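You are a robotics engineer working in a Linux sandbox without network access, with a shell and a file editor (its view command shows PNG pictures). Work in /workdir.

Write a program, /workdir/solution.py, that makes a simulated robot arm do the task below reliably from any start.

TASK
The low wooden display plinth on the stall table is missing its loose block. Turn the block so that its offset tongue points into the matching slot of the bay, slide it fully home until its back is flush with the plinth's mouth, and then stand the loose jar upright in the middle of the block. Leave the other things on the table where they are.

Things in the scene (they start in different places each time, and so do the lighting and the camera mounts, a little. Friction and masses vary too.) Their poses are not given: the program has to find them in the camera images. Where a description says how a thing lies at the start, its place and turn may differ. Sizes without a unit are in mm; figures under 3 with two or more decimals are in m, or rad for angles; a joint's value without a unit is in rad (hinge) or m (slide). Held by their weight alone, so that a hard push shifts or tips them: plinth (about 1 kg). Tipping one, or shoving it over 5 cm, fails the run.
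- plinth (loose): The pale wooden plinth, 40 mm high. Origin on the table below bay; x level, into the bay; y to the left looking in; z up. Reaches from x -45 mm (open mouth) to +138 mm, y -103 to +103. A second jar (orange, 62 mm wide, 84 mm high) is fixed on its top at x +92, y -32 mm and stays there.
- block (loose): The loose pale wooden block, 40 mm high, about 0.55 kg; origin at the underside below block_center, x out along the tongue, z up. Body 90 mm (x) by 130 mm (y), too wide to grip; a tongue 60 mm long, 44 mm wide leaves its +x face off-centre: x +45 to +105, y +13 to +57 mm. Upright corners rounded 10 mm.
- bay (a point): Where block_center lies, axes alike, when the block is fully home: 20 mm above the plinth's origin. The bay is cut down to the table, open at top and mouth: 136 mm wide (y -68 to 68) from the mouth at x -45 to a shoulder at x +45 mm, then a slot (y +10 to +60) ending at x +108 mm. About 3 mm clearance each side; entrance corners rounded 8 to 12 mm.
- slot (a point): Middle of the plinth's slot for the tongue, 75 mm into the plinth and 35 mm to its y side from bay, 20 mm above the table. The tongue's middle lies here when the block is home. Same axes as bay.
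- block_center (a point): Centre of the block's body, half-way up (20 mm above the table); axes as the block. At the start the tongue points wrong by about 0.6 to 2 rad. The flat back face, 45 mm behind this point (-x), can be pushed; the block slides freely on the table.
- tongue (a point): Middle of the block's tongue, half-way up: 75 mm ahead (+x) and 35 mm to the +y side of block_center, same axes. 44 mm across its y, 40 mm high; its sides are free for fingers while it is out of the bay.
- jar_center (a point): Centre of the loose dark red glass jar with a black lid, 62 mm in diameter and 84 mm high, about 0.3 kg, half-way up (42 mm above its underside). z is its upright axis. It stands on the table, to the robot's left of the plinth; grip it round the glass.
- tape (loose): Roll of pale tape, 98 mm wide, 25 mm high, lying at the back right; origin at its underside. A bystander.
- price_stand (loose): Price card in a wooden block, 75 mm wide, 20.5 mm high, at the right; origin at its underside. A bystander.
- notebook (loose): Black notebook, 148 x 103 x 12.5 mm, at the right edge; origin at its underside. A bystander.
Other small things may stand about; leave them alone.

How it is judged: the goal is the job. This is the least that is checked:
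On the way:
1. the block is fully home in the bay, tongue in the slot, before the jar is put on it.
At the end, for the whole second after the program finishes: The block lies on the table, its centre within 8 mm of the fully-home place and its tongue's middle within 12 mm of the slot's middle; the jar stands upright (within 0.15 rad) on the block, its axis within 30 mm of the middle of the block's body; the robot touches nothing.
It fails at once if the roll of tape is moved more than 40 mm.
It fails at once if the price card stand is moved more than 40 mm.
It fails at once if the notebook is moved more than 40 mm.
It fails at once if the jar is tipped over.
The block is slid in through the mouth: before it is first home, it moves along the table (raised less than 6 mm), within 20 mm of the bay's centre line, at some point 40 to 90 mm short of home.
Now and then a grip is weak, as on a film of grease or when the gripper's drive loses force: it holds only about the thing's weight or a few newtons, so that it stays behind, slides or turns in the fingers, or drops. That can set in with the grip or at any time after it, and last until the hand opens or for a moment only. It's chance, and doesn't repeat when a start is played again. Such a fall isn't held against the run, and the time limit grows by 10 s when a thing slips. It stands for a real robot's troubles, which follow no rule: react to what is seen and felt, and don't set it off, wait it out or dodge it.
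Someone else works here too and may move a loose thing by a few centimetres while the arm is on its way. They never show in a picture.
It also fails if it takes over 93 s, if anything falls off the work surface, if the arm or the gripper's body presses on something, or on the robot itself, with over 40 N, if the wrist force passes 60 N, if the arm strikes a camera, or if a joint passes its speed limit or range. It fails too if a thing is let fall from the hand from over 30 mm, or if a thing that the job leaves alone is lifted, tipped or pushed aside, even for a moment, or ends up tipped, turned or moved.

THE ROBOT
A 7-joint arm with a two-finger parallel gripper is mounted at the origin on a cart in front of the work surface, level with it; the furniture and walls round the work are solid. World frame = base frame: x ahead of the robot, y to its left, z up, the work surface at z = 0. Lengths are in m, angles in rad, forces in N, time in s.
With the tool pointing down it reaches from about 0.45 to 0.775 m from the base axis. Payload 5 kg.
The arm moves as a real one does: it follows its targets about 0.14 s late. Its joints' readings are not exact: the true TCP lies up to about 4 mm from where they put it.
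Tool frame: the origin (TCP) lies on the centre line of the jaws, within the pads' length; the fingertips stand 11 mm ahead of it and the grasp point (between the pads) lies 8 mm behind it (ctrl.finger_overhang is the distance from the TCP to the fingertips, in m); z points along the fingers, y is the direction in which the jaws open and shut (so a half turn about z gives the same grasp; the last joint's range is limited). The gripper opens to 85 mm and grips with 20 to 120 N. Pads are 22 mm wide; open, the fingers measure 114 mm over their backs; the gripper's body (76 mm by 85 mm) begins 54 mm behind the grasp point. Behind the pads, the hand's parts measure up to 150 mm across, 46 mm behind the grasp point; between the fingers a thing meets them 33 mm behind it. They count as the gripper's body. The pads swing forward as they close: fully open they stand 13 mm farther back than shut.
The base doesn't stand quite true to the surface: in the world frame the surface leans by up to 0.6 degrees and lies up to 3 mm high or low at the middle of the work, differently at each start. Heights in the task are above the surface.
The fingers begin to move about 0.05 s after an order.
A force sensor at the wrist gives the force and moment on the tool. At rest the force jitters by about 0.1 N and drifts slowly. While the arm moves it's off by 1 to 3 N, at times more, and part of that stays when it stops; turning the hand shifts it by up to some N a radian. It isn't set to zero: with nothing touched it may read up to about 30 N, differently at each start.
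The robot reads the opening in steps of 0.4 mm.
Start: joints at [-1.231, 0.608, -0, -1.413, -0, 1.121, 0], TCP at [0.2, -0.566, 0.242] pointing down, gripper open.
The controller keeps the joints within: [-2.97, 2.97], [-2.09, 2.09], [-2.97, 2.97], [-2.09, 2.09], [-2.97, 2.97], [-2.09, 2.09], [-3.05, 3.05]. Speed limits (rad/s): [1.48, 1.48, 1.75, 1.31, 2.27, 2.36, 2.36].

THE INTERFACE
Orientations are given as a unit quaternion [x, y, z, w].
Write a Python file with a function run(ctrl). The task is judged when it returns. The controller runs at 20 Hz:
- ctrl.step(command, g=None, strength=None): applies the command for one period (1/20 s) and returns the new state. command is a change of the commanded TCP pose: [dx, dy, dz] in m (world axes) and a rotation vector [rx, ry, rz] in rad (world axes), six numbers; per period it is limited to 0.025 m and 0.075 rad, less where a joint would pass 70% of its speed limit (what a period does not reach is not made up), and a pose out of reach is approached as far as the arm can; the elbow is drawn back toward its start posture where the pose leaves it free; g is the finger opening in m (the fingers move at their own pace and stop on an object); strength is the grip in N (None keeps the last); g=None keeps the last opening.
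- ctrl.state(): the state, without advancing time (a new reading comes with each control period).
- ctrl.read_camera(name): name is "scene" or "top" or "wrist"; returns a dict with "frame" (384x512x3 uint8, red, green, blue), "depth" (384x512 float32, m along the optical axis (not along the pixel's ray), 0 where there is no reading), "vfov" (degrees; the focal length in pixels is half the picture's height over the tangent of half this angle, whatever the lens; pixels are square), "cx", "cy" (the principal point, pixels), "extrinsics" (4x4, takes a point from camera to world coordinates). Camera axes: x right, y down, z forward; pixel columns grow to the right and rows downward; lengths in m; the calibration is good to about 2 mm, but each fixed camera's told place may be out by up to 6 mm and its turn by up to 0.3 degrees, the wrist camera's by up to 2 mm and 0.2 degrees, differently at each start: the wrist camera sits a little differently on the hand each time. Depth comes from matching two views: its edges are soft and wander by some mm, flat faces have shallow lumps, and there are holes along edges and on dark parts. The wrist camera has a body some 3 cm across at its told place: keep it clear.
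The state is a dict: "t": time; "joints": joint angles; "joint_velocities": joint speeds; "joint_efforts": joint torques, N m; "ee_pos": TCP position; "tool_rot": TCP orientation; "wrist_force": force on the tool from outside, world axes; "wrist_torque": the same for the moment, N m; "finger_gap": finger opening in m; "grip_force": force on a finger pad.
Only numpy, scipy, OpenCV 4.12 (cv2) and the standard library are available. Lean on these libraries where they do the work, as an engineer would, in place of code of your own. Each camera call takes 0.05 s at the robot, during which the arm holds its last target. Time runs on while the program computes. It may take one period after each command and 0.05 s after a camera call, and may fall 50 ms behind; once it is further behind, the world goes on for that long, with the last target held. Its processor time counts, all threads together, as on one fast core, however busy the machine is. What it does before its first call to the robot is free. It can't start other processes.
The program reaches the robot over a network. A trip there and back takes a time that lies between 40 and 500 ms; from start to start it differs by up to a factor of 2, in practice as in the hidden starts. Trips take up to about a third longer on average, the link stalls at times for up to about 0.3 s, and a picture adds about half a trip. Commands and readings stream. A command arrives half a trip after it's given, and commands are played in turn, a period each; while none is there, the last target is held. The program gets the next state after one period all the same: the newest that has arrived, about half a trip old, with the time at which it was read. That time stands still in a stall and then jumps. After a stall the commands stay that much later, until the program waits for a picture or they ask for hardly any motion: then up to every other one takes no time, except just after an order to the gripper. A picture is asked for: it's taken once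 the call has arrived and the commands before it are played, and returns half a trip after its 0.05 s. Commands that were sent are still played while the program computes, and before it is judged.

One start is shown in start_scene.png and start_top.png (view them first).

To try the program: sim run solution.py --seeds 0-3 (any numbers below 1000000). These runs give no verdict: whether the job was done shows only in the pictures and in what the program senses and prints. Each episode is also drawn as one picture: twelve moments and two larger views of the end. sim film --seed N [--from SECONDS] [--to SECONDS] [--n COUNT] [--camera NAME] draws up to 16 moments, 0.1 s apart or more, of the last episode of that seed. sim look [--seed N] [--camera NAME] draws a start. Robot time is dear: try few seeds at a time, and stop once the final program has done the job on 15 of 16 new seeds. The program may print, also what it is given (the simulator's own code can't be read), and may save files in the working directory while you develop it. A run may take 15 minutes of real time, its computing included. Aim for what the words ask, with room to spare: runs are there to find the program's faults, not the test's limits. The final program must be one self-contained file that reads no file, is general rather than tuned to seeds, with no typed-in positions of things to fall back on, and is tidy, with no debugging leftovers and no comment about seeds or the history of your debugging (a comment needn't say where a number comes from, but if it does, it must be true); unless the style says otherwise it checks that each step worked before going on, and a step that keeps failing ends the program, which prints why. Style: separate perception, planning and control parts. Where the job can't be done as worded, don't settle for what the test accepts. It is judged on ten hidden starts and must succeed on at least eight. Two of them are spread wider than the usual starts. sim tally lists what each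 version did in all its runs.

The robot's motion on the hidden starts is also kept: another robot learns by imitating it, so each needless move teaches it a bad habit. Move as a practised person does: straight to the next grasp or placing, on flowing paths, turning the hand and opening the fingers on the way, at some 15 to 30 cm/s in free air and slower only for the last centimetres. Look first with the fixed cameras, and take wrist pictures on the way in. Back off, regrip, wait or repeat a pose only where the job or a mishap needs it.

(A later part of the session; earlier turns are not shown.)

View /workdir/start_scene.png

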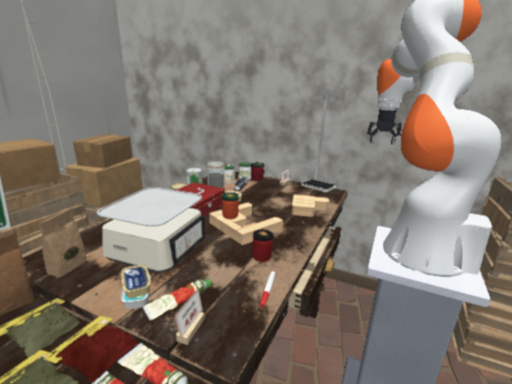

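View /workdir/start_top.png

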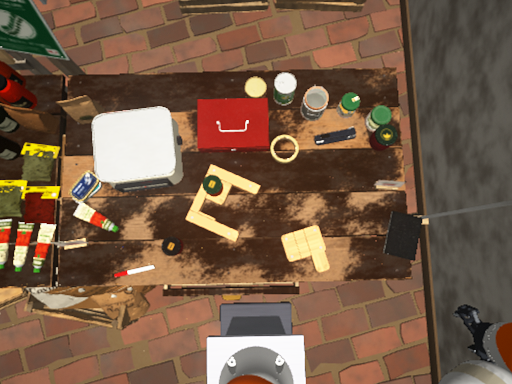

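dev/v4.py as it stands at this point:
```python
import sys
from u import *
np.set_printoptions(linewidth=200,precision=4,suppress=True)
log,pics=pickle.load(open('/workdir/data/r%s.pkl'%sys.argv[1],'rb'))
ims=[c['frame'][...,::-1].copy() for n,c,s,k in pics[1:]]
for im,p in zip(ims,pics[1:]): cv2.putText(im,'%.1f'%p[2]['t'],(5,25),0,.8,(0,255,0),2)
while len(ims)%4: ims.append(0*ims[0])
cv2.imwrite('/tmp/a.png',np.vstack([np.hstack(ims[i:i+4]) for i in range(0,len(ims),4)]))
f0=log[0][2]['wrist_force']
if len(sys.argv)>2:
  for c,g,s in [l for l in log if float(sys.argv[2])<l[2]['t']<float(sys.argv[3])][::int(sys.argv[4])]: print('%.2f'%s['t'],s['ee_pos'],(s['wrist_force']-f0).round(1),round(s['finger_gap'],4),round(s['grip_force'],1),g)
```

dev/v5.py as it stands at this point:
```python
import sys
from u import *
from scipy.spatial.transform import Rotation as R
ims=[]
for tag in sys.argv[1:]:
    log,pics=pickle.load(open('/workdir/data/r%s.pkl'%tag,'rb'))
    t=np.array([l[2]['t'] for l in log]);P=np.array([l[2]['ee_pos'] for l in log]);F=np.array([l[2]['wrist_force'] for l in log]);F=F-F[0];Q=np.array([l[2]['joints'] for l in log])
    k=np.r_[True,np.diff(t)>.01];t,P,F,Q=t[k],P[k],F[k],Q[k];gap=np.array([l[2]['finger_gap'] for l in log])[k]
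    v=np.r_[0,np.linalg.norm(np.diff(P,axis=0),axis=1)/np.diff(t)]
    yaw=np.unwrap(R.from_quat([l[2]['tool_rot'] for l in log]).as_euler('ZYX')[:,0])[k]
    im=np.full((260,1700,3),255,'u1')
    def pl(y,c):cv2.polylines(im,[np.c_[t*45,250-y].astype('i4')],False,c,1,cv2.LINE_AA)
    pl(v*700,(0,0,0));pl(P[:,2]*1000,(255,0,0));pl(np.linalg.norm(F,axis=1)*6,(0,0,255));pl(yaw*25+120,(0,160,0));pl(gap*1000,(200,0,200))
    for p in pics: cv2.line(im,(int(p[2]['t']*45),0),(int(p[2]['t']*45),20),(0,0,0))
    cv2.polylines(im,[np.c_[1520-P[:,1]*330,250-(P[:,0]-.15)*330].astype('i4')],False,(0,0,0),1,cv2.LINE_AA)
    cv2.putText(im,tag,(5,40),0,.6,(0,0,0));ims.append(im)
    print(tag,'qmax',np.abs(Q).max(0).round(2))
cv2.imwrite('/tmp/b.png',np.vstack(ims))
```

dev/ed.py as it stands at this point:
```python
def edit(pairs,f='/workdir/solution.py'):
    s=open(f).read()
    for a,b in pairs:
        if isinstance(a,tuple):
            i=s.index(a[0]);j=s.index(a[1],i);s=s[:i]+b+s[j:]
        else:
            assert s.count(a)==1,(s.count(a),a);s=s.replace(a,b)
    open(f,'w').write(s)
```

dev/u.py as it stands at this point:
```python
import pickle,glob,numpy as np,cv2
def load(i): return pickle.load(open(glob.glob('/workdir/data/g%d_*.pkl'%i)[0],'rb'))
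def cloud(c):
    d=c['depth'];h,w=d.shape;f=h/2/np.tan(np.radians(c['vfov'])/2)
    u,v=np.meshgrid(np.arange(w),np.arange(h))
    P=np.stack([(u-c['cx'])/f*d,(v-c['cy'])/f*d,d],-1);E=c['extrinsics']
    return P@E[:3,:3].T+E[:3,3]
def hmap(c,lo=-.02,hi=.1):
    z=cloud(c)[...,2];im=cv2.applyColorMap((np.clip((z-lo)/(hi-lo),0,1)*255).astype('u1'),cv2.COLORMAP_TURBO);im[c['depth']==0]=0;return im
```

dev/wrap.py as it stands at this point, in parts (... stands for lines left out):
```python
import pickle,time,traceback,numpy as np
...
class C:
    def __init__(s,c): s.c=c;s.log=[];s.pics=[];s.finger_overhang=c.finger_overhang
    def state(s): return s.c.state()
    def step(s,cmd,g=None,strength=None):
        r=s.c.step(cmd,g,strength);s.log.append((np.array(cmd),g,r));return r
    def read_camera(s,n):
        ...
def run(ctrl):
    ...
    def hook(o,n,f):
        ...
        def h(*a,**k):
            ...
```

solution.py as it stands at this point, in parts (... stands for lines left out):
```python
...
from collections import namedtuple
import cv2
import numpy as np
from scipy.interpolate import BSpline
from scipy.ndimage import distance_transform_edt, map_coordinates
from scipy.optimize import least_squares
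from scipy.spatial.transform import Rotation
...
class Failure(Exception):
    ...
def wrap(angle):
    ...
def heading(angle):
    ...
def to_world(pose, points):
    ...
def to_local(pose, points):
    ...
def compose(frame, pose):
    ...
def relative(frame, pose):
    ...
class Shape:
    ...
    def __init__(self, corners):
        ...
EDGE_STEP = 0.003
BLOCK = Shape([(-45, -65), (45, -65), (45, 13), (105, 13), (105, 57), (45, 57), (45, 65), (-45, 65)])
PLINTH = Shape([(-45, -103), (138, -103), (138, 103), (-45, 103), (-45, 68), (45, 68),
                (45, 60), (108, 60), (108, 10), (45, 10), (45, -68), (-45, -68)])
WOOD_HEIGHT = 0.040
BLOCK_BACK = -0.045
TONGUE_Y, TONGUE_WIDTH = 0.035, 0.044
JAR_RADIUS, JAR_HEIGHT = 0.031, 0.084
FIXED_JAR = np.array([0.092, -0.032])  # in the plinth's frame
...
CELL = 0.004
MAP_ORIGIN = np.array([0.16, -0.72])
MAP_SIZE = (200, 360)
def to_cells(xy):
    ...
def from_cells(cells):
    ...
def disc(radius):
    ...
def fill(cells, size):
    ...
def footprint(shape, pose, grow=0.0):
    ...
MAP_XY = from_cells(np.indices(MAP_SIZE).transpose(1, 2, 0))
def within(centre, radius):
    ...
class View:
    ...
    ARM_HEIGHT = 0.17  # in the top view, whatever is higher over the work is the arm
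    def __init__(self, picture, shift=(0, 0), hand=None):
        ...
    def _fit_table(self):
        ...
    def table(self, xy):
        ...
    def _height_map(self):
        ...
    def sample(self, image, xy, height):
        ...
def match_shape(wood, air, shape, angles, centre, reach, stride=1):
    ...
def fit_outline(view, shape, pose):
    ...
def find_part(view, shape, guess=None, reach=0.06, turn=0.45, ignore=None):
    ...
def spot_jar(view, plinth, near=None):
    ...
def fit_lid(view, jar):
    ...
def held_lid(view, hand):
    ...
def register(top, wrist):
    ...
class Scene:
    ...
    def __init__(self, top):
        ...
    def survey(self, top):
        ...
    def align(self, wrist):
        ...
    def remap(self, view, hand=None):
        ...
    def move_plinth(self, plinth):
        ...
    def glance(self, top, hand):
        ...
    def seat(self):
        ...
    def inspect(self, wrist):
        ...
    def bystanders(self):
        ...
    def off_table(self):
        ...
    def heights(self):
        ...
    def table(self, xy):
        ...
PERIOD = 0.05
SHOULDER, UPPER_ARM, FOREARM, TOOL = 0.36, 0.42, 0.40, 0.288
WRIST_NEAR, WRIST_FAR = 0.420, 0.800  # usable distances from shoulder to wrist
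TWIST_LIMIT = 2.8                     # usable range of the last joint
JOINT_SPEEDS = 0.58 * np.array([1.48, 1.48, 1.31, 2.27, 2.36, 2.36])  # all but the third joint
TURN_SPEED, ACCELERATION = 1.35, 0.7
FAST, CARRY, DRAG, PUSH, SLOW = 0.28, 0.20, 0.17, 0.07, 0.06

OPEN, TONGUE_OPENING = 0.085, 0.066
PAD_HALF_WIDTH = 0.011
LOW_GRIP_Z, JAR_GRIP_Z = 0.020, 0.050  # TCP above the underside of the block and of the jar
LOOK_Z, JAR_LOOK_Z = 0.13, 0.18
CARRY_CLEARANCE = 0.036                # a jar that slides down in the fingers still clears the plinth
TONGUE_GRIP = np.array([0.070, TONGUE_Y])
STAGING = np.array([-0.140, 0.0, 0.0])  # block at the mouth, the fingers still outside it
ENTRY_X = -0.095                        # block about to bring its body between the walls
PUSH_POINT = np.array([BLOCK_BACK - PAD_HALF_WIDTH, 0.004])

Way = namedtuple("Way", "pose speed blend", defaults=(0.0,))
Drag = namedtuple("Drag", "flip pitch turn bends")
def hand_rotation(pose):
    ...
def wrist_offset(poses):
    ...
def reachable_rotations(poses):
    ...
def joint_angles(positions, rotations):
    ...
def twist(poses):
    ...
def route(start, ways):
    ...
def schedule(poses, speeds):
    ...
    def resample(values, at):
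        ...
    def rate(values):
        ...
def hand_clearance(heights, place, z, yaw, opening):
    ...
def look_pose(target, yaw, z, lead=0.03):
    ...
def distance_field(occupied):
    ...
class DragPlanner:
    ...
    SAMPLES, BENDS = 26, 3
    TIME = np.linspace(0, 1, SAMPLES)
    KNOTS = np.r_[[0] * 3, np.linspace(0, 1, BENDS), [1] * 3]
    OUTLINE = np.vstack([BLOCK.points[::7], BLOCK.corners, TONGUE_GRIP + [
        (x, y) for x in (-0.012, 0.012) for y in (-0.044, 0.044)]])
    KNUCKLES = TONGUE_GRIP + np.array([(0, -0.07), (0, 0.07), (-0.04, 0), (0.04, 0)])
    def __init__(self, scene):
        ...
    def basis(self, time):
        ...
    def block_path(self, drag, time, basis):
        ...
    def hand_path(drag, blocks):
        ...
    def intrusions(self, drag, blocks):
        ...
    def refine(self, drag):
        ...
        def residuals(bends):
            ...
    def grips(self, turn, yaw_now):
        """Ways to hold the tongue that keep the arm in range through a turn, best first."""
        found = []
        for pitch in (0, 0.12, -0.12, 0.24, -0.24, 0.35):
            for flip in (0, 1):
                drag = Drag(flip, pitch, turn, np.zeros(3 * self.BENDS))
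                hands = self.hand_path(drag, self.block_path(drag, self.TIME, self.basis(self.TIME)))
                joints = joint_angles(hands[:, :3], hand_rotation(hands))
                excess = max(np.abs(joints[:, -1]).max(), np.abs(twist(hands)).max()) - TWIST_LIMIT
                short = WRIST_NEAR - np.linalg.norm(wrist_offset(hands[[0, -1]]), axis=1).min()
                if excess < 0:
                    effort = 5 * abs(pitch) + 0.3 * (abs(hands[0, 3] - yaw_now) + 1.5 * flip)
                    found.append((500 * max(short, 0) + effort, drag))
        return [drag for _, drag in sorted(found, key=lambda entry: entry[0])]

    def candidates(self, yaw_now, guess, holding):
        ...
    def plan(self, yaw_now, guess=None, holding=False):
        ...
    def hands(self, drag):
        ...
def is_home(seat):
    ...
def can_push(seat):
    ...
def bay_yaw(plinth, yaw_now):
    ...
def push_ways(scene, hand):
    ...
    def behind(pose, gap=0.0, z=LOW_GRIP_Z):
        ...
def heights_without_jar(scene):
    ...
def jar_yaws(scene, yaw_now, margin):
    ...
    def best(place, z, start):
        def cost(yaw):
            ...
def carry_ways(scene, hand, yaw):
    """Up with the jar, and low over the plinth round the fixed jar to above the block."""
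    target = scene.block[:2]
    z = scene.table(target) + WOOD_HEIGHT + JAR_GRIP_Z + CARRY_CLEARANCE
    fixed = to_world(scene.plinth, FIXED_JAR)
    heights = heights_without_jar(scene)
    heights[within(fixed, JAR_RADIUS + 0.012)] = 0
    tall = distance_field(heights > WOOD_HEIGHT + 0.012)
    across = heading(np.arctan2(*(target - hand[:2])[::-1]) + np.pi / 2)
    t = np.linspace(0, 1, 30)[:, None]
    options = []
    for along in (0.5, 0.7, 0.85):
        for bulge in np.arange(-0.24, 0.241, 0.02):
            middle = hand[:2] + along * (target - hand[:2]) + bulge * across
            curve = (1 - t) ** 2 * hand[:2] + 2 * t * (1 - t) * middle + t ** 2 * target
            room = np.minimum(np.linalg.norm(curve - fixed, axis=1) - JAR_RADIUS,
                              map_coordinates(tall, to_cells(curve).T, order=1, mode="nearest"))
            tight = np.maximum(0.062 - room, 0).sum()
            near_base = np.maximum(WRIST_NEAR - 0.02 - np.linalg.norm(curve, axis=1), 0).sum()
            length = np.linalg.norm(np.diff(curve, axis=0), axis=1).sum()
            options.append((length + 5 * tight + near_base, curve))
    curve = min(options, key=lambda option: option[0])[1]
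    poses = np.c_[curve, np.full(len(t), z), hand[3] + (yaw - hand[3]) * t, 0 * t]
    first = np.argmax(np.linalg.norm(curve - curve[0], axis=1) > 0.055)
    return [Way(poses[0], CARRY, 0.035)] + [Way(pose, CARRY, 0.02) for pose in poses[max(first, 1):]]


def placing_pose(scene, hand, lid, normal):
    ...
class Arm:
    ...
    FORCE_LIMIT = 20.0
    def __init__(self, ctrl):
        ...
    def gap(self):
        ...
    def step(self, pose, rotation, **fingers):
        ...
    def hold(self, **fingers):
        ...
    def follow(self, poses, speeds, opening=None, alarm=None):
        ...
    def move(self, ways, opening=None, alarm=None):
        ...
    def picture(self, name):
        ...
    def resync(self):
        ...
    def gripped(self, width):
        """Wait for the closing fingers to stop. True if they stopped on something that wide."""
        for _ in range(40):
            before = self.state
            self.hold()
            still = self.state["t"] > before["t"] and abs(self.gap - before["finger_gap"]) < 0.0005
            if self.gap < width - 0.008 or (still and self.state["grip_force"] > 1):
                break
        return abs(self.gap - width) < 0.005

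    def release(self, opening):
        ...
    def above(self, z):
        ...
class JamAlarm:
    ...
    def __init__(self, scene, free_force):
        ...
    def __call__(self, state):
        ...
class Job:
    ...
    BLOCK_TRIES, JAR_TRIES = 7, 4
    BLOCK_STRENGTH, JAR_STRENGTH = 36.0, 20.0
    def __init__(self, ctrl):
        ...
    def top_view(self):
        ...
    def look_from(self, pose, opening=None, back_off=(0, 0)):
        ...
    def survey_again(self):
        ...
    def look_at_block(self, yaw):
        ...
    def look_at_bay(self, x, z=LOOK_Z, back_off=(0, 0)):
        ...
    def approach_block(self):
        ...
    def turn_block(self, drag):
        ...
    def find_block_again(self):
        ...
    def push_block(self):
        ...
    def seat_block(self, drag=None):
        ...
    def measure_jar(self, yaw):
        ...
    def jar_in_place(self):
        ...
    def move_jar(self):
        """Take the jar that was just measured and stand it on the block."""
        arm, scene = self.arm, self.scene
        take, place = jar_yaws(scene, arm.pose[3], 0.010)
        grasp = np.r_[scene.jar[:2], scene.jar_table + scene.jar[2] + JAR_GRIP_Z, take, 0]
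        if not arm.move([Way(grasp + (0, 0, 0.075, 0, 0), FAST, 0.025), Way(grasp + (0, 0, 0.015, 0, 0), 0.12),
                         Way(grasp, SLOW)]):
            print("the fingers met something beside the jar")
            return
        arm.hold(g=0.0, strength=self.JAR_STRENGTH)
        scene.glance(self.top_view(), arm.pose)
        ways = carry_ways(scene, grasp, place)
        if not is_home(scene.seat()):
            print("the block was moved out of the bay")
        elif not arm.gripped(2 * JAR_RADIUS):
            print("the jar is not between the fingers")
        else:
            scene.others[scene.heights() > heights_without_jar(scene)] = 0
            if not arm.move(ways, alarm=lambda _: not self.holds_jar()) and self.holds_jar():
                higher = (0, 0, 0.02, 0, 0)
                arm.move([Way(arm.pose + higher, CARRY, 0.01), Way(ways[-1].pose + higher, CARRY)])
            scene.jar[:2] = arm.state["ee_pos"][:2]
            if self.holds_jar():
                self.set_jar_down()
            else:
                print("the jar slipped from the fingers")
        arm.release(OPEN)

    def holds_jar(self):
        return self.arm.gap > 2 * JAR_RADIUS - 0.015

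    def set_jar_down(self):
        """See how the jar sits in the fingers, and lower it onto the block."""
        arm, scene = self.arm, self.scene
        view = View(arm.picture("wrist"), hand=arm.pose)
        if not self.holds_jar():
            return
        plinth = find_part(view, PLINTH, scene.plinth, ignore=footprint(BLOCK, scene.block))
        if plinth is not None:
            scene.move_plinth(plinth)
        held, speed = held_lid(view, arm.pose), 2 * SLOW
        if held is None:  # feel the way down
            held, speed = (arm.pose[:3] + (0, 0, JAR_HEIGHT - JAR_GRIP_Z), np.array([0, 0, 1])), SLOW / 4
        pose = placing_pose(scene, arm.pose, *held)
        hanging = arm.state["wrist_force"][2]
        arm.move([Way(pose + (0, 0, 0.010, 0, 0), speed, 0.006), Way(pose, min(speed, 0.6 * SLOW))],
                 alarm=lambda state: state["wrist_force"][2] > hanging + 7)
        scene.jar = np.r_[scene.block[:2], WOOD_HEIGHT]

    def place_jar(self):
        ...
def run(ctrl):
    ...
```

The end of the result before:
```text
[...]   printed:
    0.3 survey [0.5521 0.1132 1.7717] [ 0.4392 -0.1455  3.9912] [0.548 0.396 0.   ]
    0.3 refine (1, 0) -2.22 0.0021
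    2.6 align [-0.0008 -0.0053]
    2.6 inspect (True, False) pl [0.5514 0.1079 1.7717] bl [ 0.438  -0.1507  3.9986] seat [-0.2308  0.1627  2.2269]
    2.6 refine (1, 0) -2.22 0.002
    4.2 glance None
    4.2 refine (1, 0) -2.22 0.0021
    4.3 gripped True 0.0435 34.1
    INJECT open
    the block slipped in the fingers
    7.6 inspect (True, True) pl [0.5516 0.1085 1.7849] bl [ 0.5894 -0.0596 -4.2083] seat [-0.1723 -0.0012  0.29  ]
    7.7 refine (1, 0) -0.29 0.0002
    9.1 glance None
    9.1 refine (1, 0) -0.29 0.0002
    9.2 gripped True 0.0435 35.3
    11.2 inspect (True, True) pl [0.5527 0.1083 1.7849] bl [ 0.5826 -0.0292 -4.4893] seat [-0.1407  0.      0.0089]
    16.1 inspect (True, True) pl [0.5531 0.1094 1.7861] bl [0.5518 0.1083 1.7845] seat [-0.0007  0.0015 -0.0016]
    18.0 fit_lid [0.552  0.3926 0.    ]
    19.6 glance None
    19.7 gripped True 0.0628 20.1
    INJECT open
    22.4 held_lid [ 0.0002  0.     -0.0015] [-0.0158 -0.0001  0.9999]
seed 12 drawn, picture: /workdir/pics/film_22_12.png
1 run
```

```bash
cd /workdir; ls -t data | head -3; sim film --seed 12 --from 21.3 --to 22.5 --n 12 --camera scene; sim film --seed 12 --from 21.5 --to 22.5 --n 8 --camera wrist; cd dev; python3 v4.py 444588 21.2 25.5 2; python3 v5.py 418230
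```

View /tmp/a.png

```text
r418230.pkl
r444588.pkl
r426245.pkl
picture: /workdir/pics/part_0_12.png
picture: /workdir/pics/part_1_12.png
21.28 [0.5678 0.36   0.0554] [-0.5 -1.4 11.8] 0.0624 19.0 None
21.37 [0.5679 0.36   0.0554] [-1.5 -1.9 12.5] 0.0624 19.4 None
21.48 [0.5679 0.36   0.0553] [ 0.8 -0.8  3.8] 0.0624 21.7 None
21.58 [0.5679 0.3599 0.0552] [ 1.1 -0.5  3.6] 0.0624 21.6 None
21.68 [0.5677 0.3598 0.0559] [ 0.6  0.1 -4.1] 0.0624 22.6 None
21.78 [0.5675 0.3598 0.0614] [ 0.4 -0.3 -5.4] 0.0624 22.6 0.085
21.87 [0.5676 0.3598 0.0706] [-0.1  0.1 -4.4] 0.0624 22.6 None
21.98 [0.5678 0.3596 0.0898] [-0.2  0.1 -2.8] 0.0624 22.6 None
22.08 [0.5685 0.3574 0.1064] [0.  0.7 0.8] 0.0739 0.0 None
22.18 [0.57   0.3508 0.1186] [0.9 0.9 0.8] 0.0849 0.0 1e-06
22.28 [0.5728 0.3393 0.1259] [1.4 0.  1.2] 0.0849 0.0 None
22.38 [0.5761 0.3252 0.1286] [0.1 0.8 1. ] 0.0849 0.0 None
22.48 [0.5803 0.307  0.1294] [ 0.5 -0.1  0. ] 0.0762 0.0 None
22.58 [0.5847 0.2862 0.1296] [ 0.4  0.  -0.9] 0.0612 0.0 None
22.68 [0.588  0.2683 0.1297] [ 1.2 -0.1 -0.3] 0.0474 0.0 None
22.78 [0.5913 0.2469 0.1297] [ 1.  -0.5  0. ] 0.0304 0.0 0.085
22.88 [0.5939 0.2272 0.1297] [ 0.6  0.1 -0.3] 0.0146 0.0 0.085
22.97 [0.5955 0.2106 0.1297] [ 1.2 -0.4  0.4] 0.0016 0.0 0.085
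23.08 [0.5967 0.1939 0.1297] [ 1.1 -2.   0.7] 0.0111 0.0 0.085
23.17 [0.5968 0.1904 0.1297] [ 0.7 -0.9  0.1] 0.0233 0.0 0.085
23.28 [0.5968 0.1891 0.1299] [ 0.6 -0.4 -0.6] 0.0411 0.0 0.085
23.38 [0.5967 0.1889 0.1322] [ 0.2 -0.1 -1.1] 0.0557 0.0 0.085
23.48 [0.5967 0.1888 0.1383] [ 0.1 -0.4 -1. ] 0.0691 0.0 0.085
23.55 [0.597  0.1893 0.1459] [ 0.6 -1.1  0.2] 0.079 0.0 0.085
23.68 [0.5989 0.1945 0.1586] [ 0.8 -1.   0.1] 0.0849 0.0 0.085
23.78 [0.6028 0.2063 0.168 ] [ 0.8 -0.3  0.4] 0.0849 0.0 0.085
24.21 [0.6124 0.2367 0.1798] [ 0.6  0.1 -0.3] 0.0849 0.0 None
24.32 [0.6125 0.237  0.18  ] [ 0.8 -0.3 -0.1] 0.0849 0.0 None
24.43 [0.6125 0.2371 0.1804] [ 0.6 -0.1 -0.6] 0.0849 0.0 None
24.53 [0.6124 0.2371 0.1842] [ 0.8 -0.4 -1.2] 0.0849 0.0 None
24.62 [0.6124 0.2369 0.1916] [ 1.2  0.6 -1. ] 0.0849 0.0 None
24.73 [0.6122 0.2348 0.2076] [ 1.4  0.5 -0.5] 0.0849 0.0 None
24.83 [0.6116 0.2289 0.2217] [0.8 0.3 0.7] 0.0849 0.0 None
24.93 [0.6103 0.2182 0.2326] [1.2 1.1 1.1] 0.0849 0.0 None
25.03 [0.6085 0.2022 0.2391] [0.8 1.  1.2] 0.0849 0.0 None
25.13 [0.6059 0.1803 0.2415] [ 0.6  1.2 -0.6] 0.0849 0.0 None
25.23 [0.6031 0.1566 0.2421] [0.4 0.3 0.2] 0.0849 0.0 None
25.33 [0.5995 0.127  0.2423] [ 0.5 -0.6 -0.4] 0.0849 0.0 None
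25.40 [0.5973 0.1087 0.2423] [ 0.3 -0.5 -0.5] 0.0849 0.0 None
418230 qmax [1.23 0.96 0.42 2.08 0.73 1.14 1.57]
```

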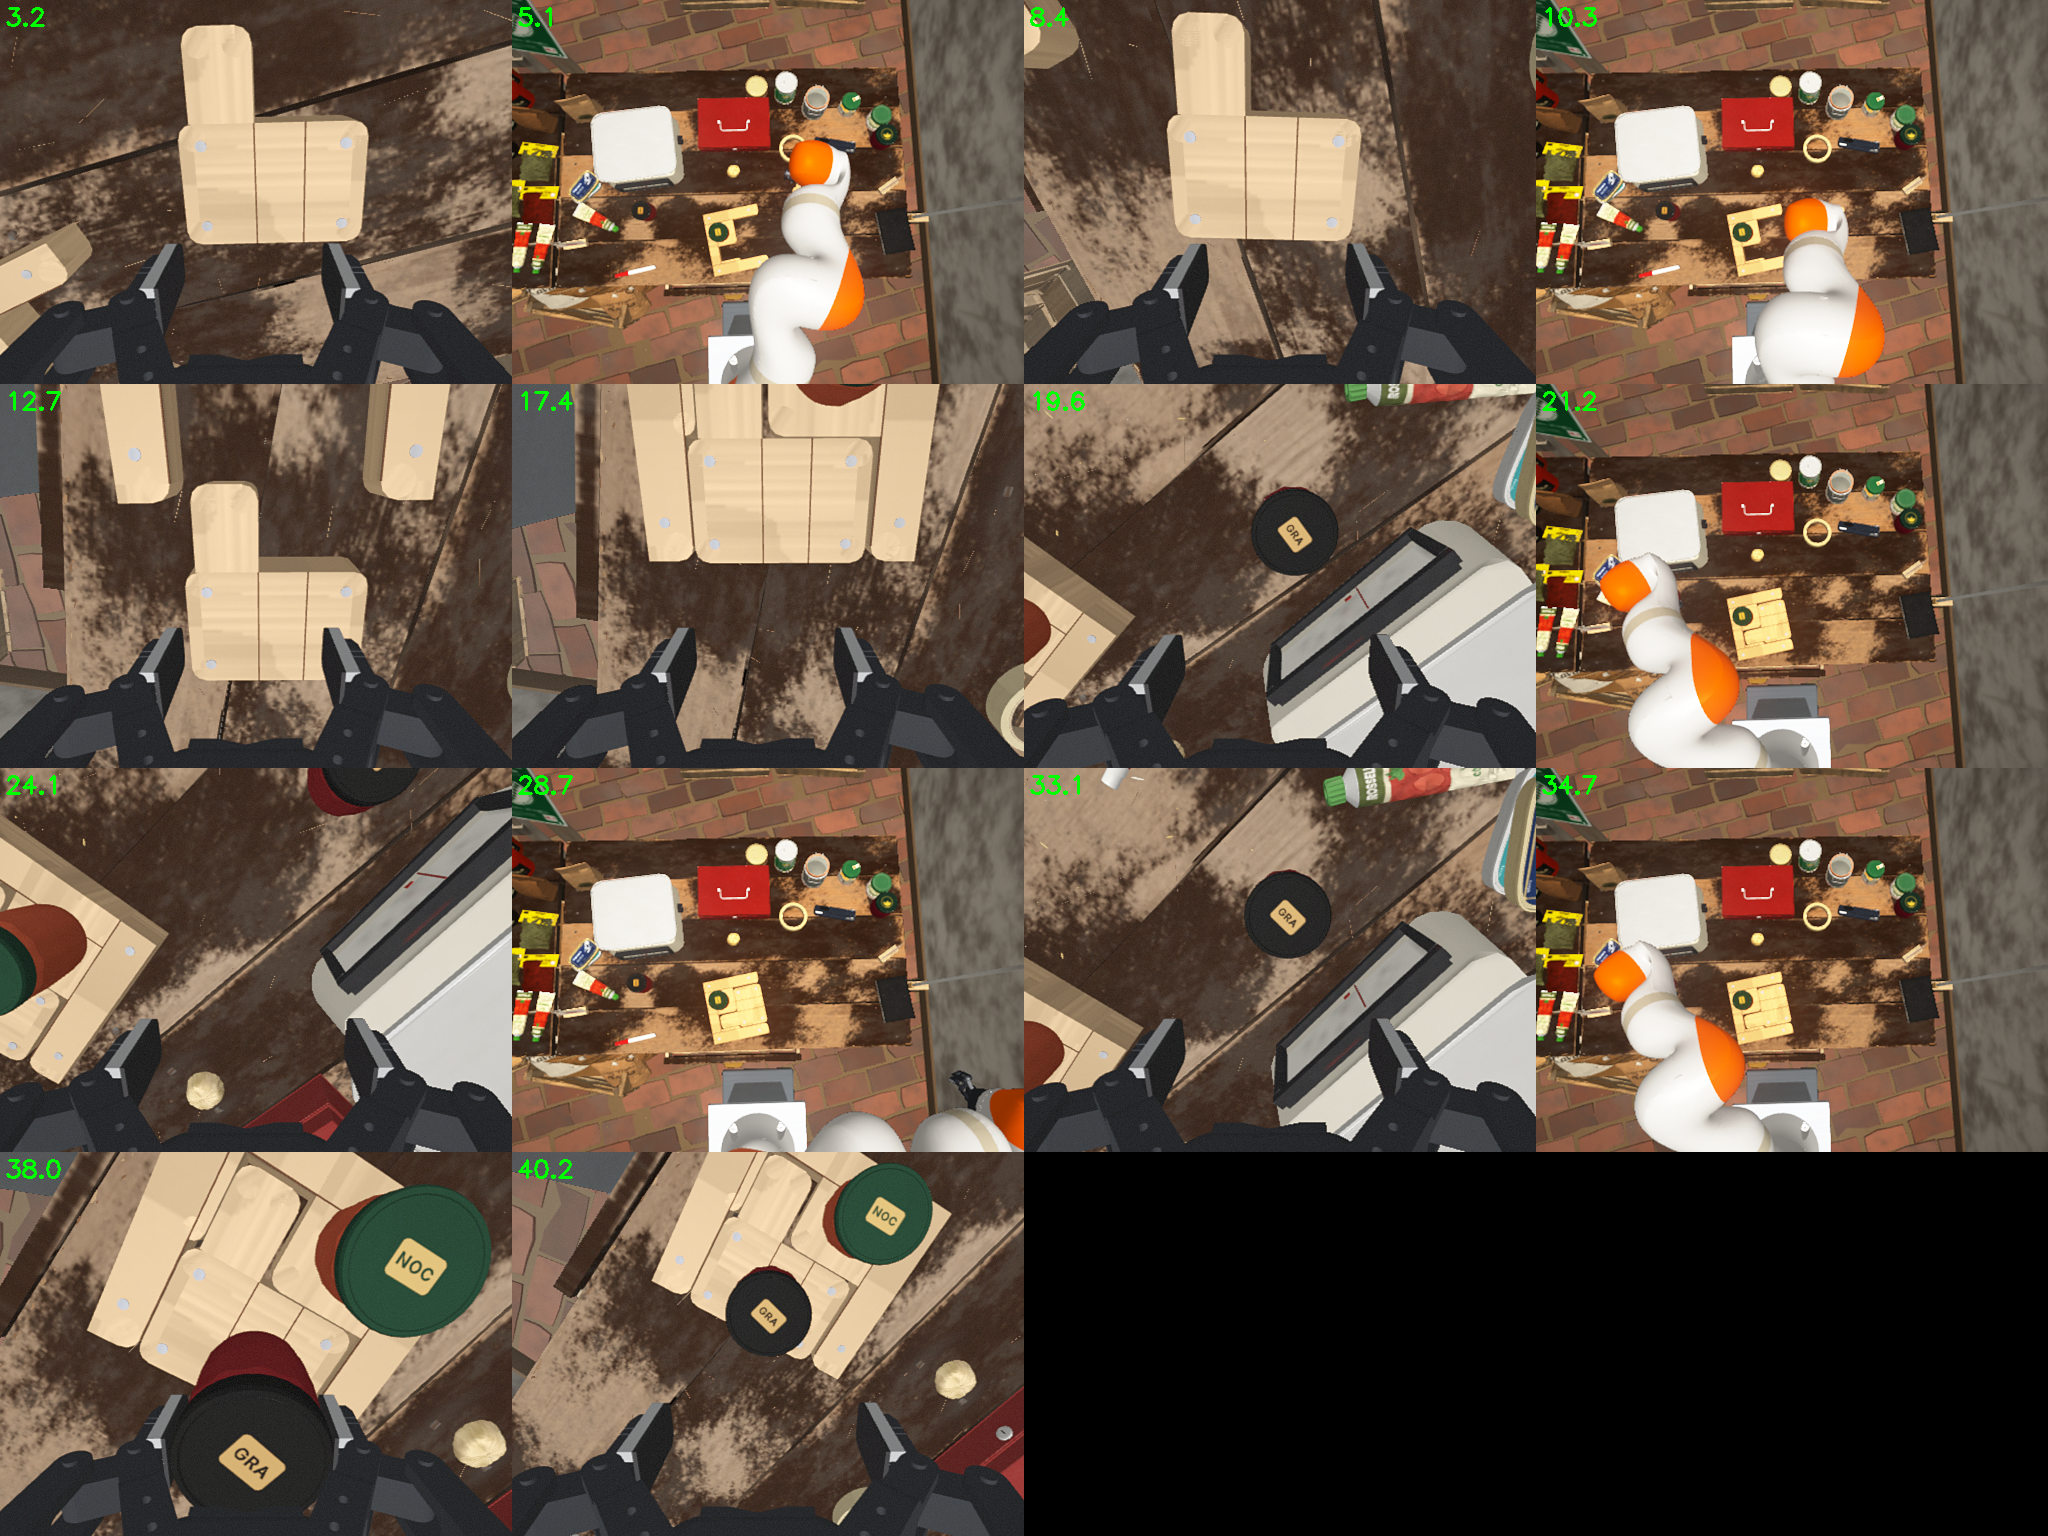

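View /workdir/pics/part_0_12.png

View /workdir/pics/part_1_12.png

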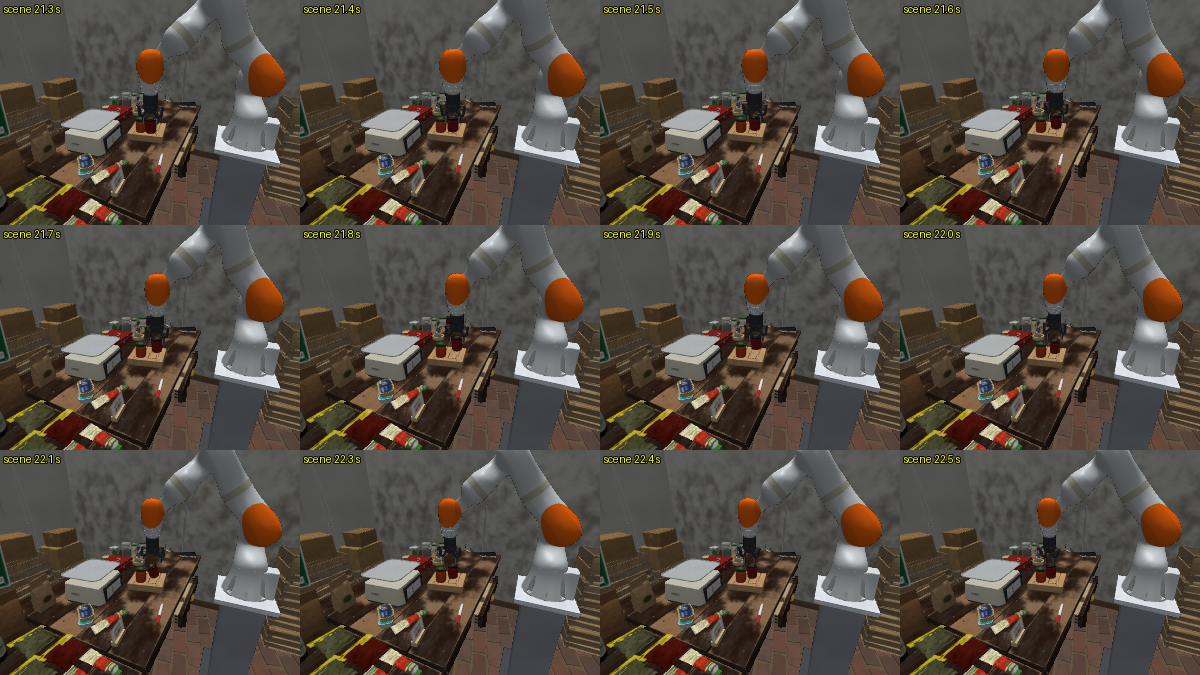

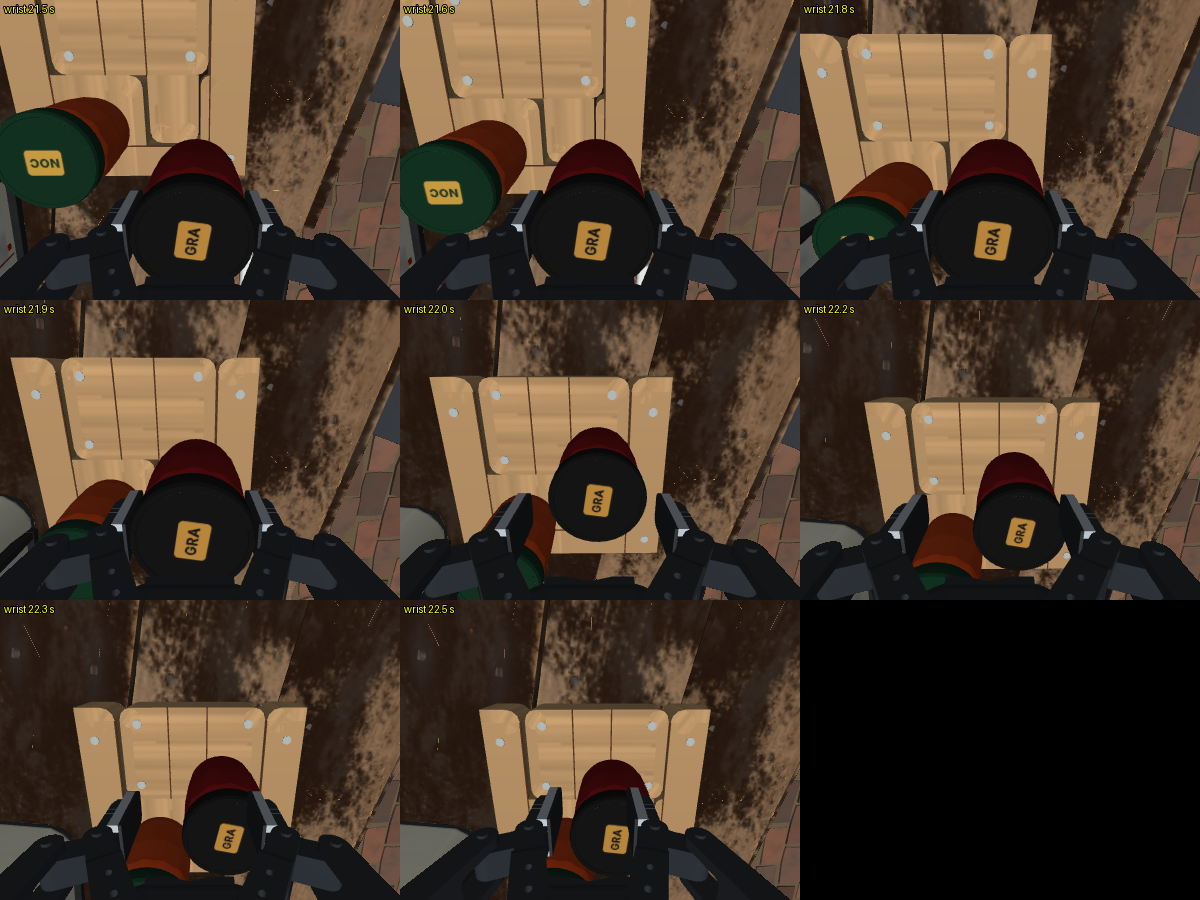

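```bash
cd /workdir/dev; python3 - <<'E'
from ed import edit
edit([
('''CARRY_CLEARANCE = 0.036                # a jar that slides down in the fingers still clears the plinth
''','''# Room under the carried jar: on the way, it clears the plinth's side however far it slides in the
# fingers; over the block, it stays between the pads even if it slides all the way down.
CARRY_HIGH, CARRY_LOW = 0.045, 0.024
'''),
('''OPEN, TONGUE_OPENING = 0.085, 0.066
''','''OPEN, TONGUE_OPENING = 0.085, 0.066
JAR_SQUEEZE = 0.053  # fingers that shut any further would swing down onto a jar they had lost
'''),
('''    z = scene.table(target) + WOOD_HEIGHT + JAR_GRIP_Z + CARRY_CLEARANCE
''',''),
('''    poses = np.c_[curve, np.full(len(t), z), hand[3]''','''    far = np.clip((np.linalg.norm(curve - target, axis=1) - 0.02) / 0.11, 0, 1)
    room = CARRY_LOW + (CARRY_HIGH - CARRY_LOW) * far ** 2 * (3 - 2 * far)
    poses = np.c_[curve, scene.table(target) + WOOD_HEIGHT + JAR_GRIP_Z + room, hand[3]'''),
('''"""Up with the jar, and low over the plinth round the fixed jar to above the block."""''','''"""Up with the jar, round the fixed one, and sinking to just above the block."""'''),
('arm.hold(g=0.0, strength=self.JAR_STRENGTH)','arm.hold(g=JAR_SQUEEZE, strength=self.JAR_STRENGTH)'),
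('return self.arm.gap > 2 * JAR_RADIUS - 0.015','return self.arm.gap > JAR_SQUEEZE + 0.003'),
('if self.gap < width - 0.008 or','if self.gap < width - 0.007 or'),
('''alarm=lambda state: state["wrist_force"][2] > hanging + 7)''','''alarm=lambda state: state["wrist_force"][2] > hanging + 7 or not self.holds_jar())'''),
('(0, 0.12, -0.12, 0.24, -0.24, 0.35)','(0, 0.12, -0.12, 0.24, -0.24, 0.35, 0.45)'),
])
E
python3 - <<'E'
from u import *
log,pics=pickle.load(open('/workdir/data/r418230.pkl','rb'))
print([(round(s['t'],2),round(s['joints'][3],3),s['ee_pos'].round(3).tolist()) for c,g,s in log if s['joints'][3]<-2.074][::4])
s=open('wrap.py').read()
def mk(name,plan):
    open(name,'w').write(s.replace("        r=s.c.step(cmd,g,strength)","""        if strength is not None: s.grip=getattr(s,'grip',0)+1;s.n=0;s.g=g
        s.n=getattr(s,'n',0)+1
        ev=%r.get(getattr(s,'grip',0))
        if ev and g is None:
            if s.n==ev[0]: g=.07;print('INJECT open')
            if s.n==ev[0]+ev[1]: g=s.g
        r=s.c.step(cmd,g,strength)"""%plan))
mk('inj1.py',{2:(44,3)})
mk('inj2.py',{2:(22,3)})
E
cd ..; sim run dev/inj1.py --seeds 12-13;  sim run dev/inj2.py --seeds 14
```

```text
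[(31.62, np.float64(-2.074), [0.322, -0.164, 0.214]), (31.81, np.float64(-2.076), [0.337, -0.116, 0.211]), (32.02, np.float64(-2.075), [0.354, -0.06, 0.207])]
seed 12: ran (25.82 s, 0.38 s of it while the program computed)
  peaks (forces smoothed over 0.04 s; joint_speed as a share of its limit): {'wrist_N': 29.28, 'joint_speed': 0.5}
  printed:
    0.2 survey [0.5521 0.1132 1.7717] [ 0.4392 -0.1455  3.9912] [0.548 0.396 0.   ]
    0.2 refine (1, 0) -2.22 0.0021
    2.6 align [-0.0008 -0.0053]
    2.6 inspect (True, False) pl [0.5514 0.1079 1.7717] bl [ 0.438  -0.1507  3.9986] seat [-0.2308  0.1627  2.2269]
    2.6 refine (1, 0) -2.22 0.002
    4.1 glance None
    4.2 refine (1, 0) -2.22 0.0021
    4.3 gripped True 0.0435 34.3
    8.1 inspect (True, True) pl [0.5528 0.1082 1.7855] bl [ 0.5804 -0.0293 -4.5013] seat [-0.1402  0.0023 -0.0036]
    13.0 inspect (True, True) pl [0.5531 0.1093 1.7862] bl [0.5519 0.1082 1.7848] seat [-0.0008  0.0014 -0.0014]
    14.9 fit_lid [0.5516 0.3929 0.    ]
    16.4 glance None
    16.6 gripped True 0.062 20.1
    INJECT open
    the jar slipped from the fingers
    lost sight of a thing; looking with the top camera
    stopped: the upright jar is not to be seen
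    log 418622
seed 13: ran (22.59 s, 0.24 s of it while the program computed)
  peaks (forces smoothed over 0.04 s; joint_speed as a share of its limit): {'wrist_N': 17.63, 'joint_speed': 0.36}; upsets: ['block was moved 32 mm at 1.8 s']
  printed:
    0.3 survey [0.5075 0.0937 1.4541] [ 0.5012 -0.1933  5.4004] [0.456 0.356 0.   ]
    0.3 refine (0, 0) 2.34 0.0
    2.9 align [-0.0092 -0.0053]
    2.9 inspect (True, False) pl [0.4982 0.0885 1.4541] bl [ 0.4747 -0.2254  5.402 ] seat [-0.3145 -0.0132 -2.3353]
    2.9 refine (0, 0) 2.34 0.0
    4.5 glance None
    4.5 refine (0, 0) 2.34 0.0
    4.7 gripped True 0.0435 37.7
    8.4 inspect (True, True) pl [0.4986 0.089  1.466 ] bl [ 0.4821 -0.0514  1.4497] seat [-0.1414  0.0018 -0.0163]
    13.0 inspect (True, True) pl [0.4994 0.0889 1.4652] bl [0.4976 0.0889 1.4662] seat [-0.0002  0.0018  0.001 ]
    14.9 fit_lid [0.4473 0.3536 0.    ]
    16.5 glance None
    16.7 gripped True 0.0636 18.5
    INJECT open
    19.2 held_lid [-0.0001  0.0001  0.012 ] [ 0.1141 -0.0712  0.9909]
    21.2 fit_lid [0.4987 0.0891 0.04  ]
    21.2 inspect (True, True) pl [0.5    0.0897 1.4657] bl [0.4983 0.0892 1.4645] seat [-0.0006  0.0017 -0.0012]
    done: the block is home and the jar stands on it
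    log 455195
seed 12 drawn, picture: /workdir/pics/film_24_12.png
seed 13 drawn, picture: /workdir/pics/film_24_13.png
2 run
seed 14: ran (24.41 s, 0.21 s of it while the program computed)
  peaks (forces smoothed over 0.04 s; joint_speed as a share of its limit): {'wrist_N': 18.1, 'joint_speed': 0.38}
  printed:
    0.3 survey [0.5553 0.0653 1.3802] [ 0.4516 -0.2507  4.6207] [0.44  0.276 0.   ]
    0.3 refine (0, 0) 3.04 0.0
    2.5 align [ 0.0008 -0.0053]
    2.5 inspect (True, False) pl [0.556  0.06   1.3802] bl [ 0.4523 -0.2561  4.6197] seat [-0.33    0.0419 -3.0437]
    2.5 refine (0, 0) 3.04 0.0
    4.1 glance None
    4.1 refine (0, 0) 3.04 0.0
    4.2 gripped True 0.0435 36.6
    8.4 inspect (True, True) pl [0.5559 0.0563 1.3883] bl [ 0.5285 -0.0785  1.3688] seat [-0.1375  0.0025 -0.0195]
    12.8 inspect (True, True) pl [0.5566 0.0563 1.3885] bl [0.5546 0.0554 1.3888] seat [-0.0013  0.0018  0.0003]
    14.4 fit_lid [0.4414 0.2671 0.    ]
    16.0 glance None
    16.1 gripped True 0.0616 18.7
    INJECT open
    the jar slipped from the fingers
    lost sight of a thing; looking with the top camera
    stopped: the upright jar is not to be seen
    log 416069
seed 14 drawn, picture: /workdir/pics/film_25_14.png
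1 run
```

```bash
cd /workdir; sim film --seed 12 --from 18.5 --to 19.7 --n 12 --camera wrist; sim film --seed 14 --from 17.0 --to 18.2 --n 12 --camera wrist
```

View /workdir/pics/film_24_12.png

View /workdir/pics/film_25_14.png

```text
picture: /workdir/pics/part_2_12.png
picture: /workdir/pics/part_3_14.png
```

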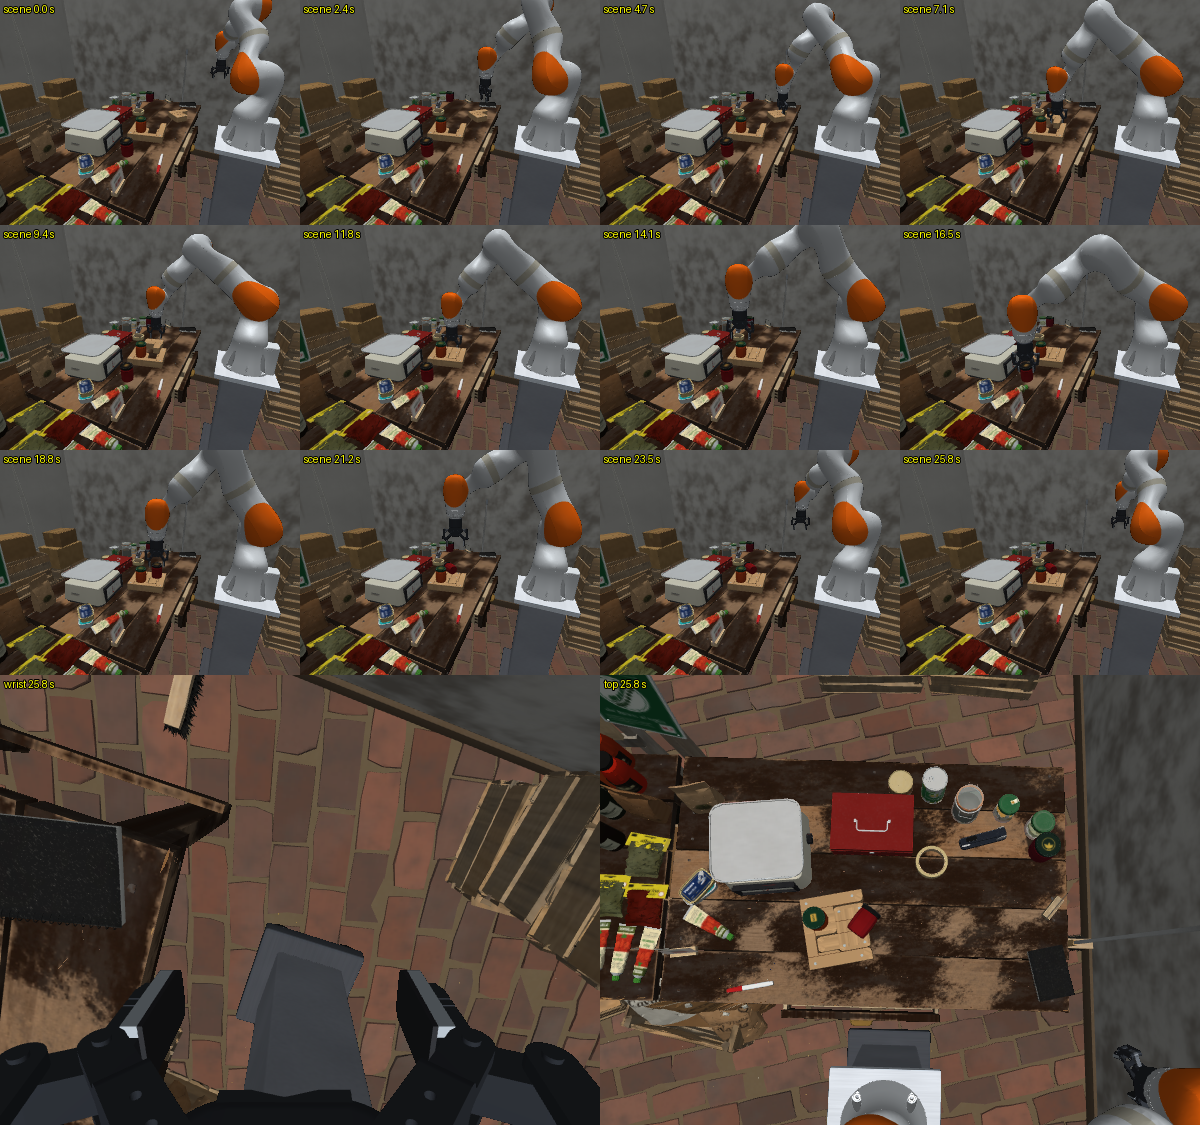

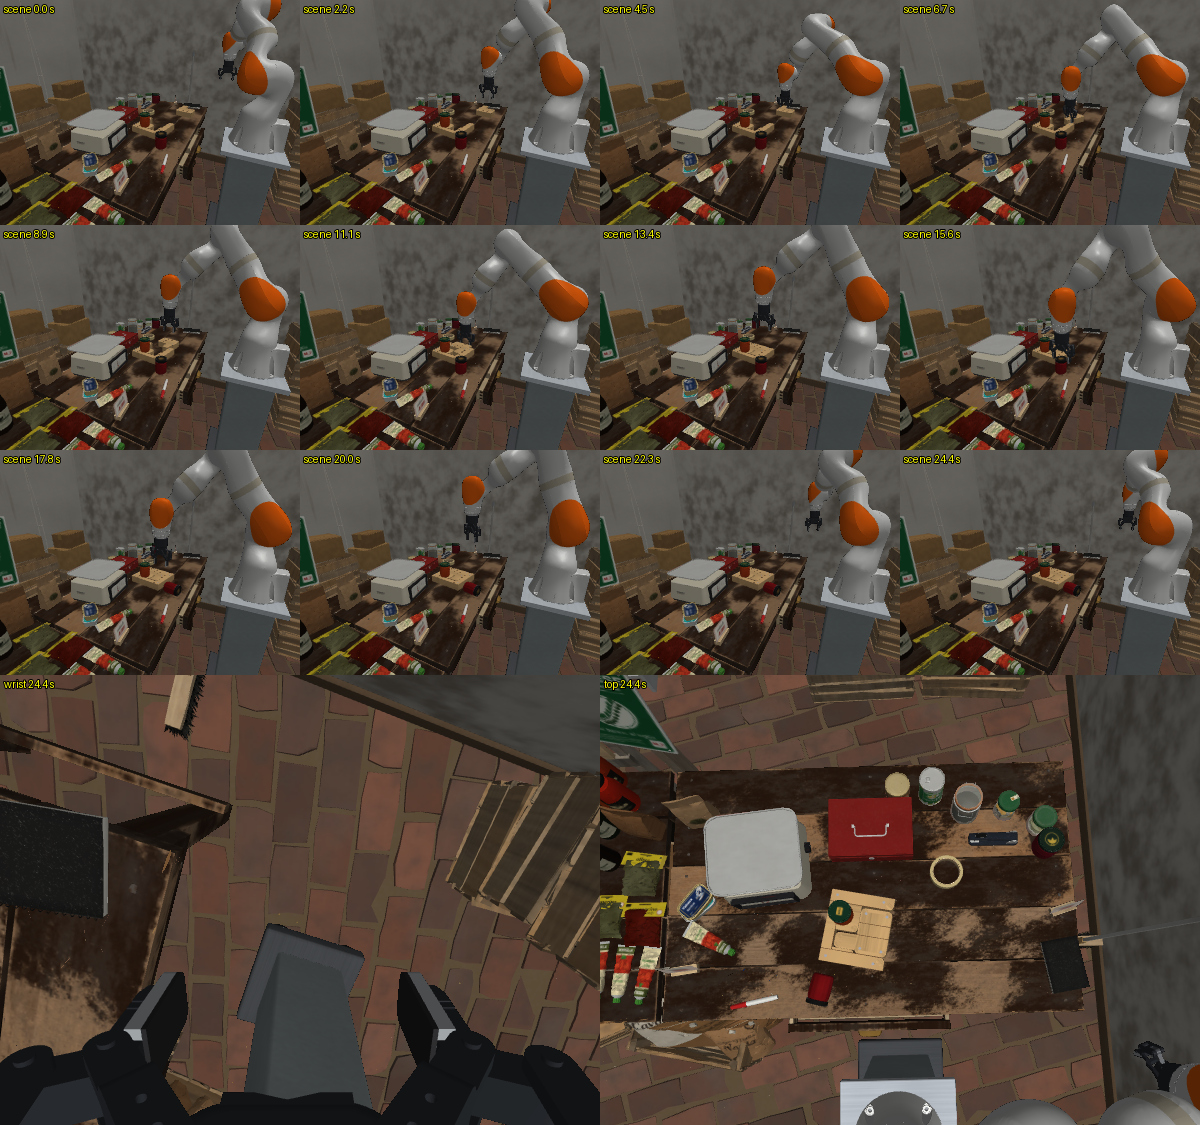

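View /workdir/pics/part_2_12.png

View /workdir/pics/part_3_14.png

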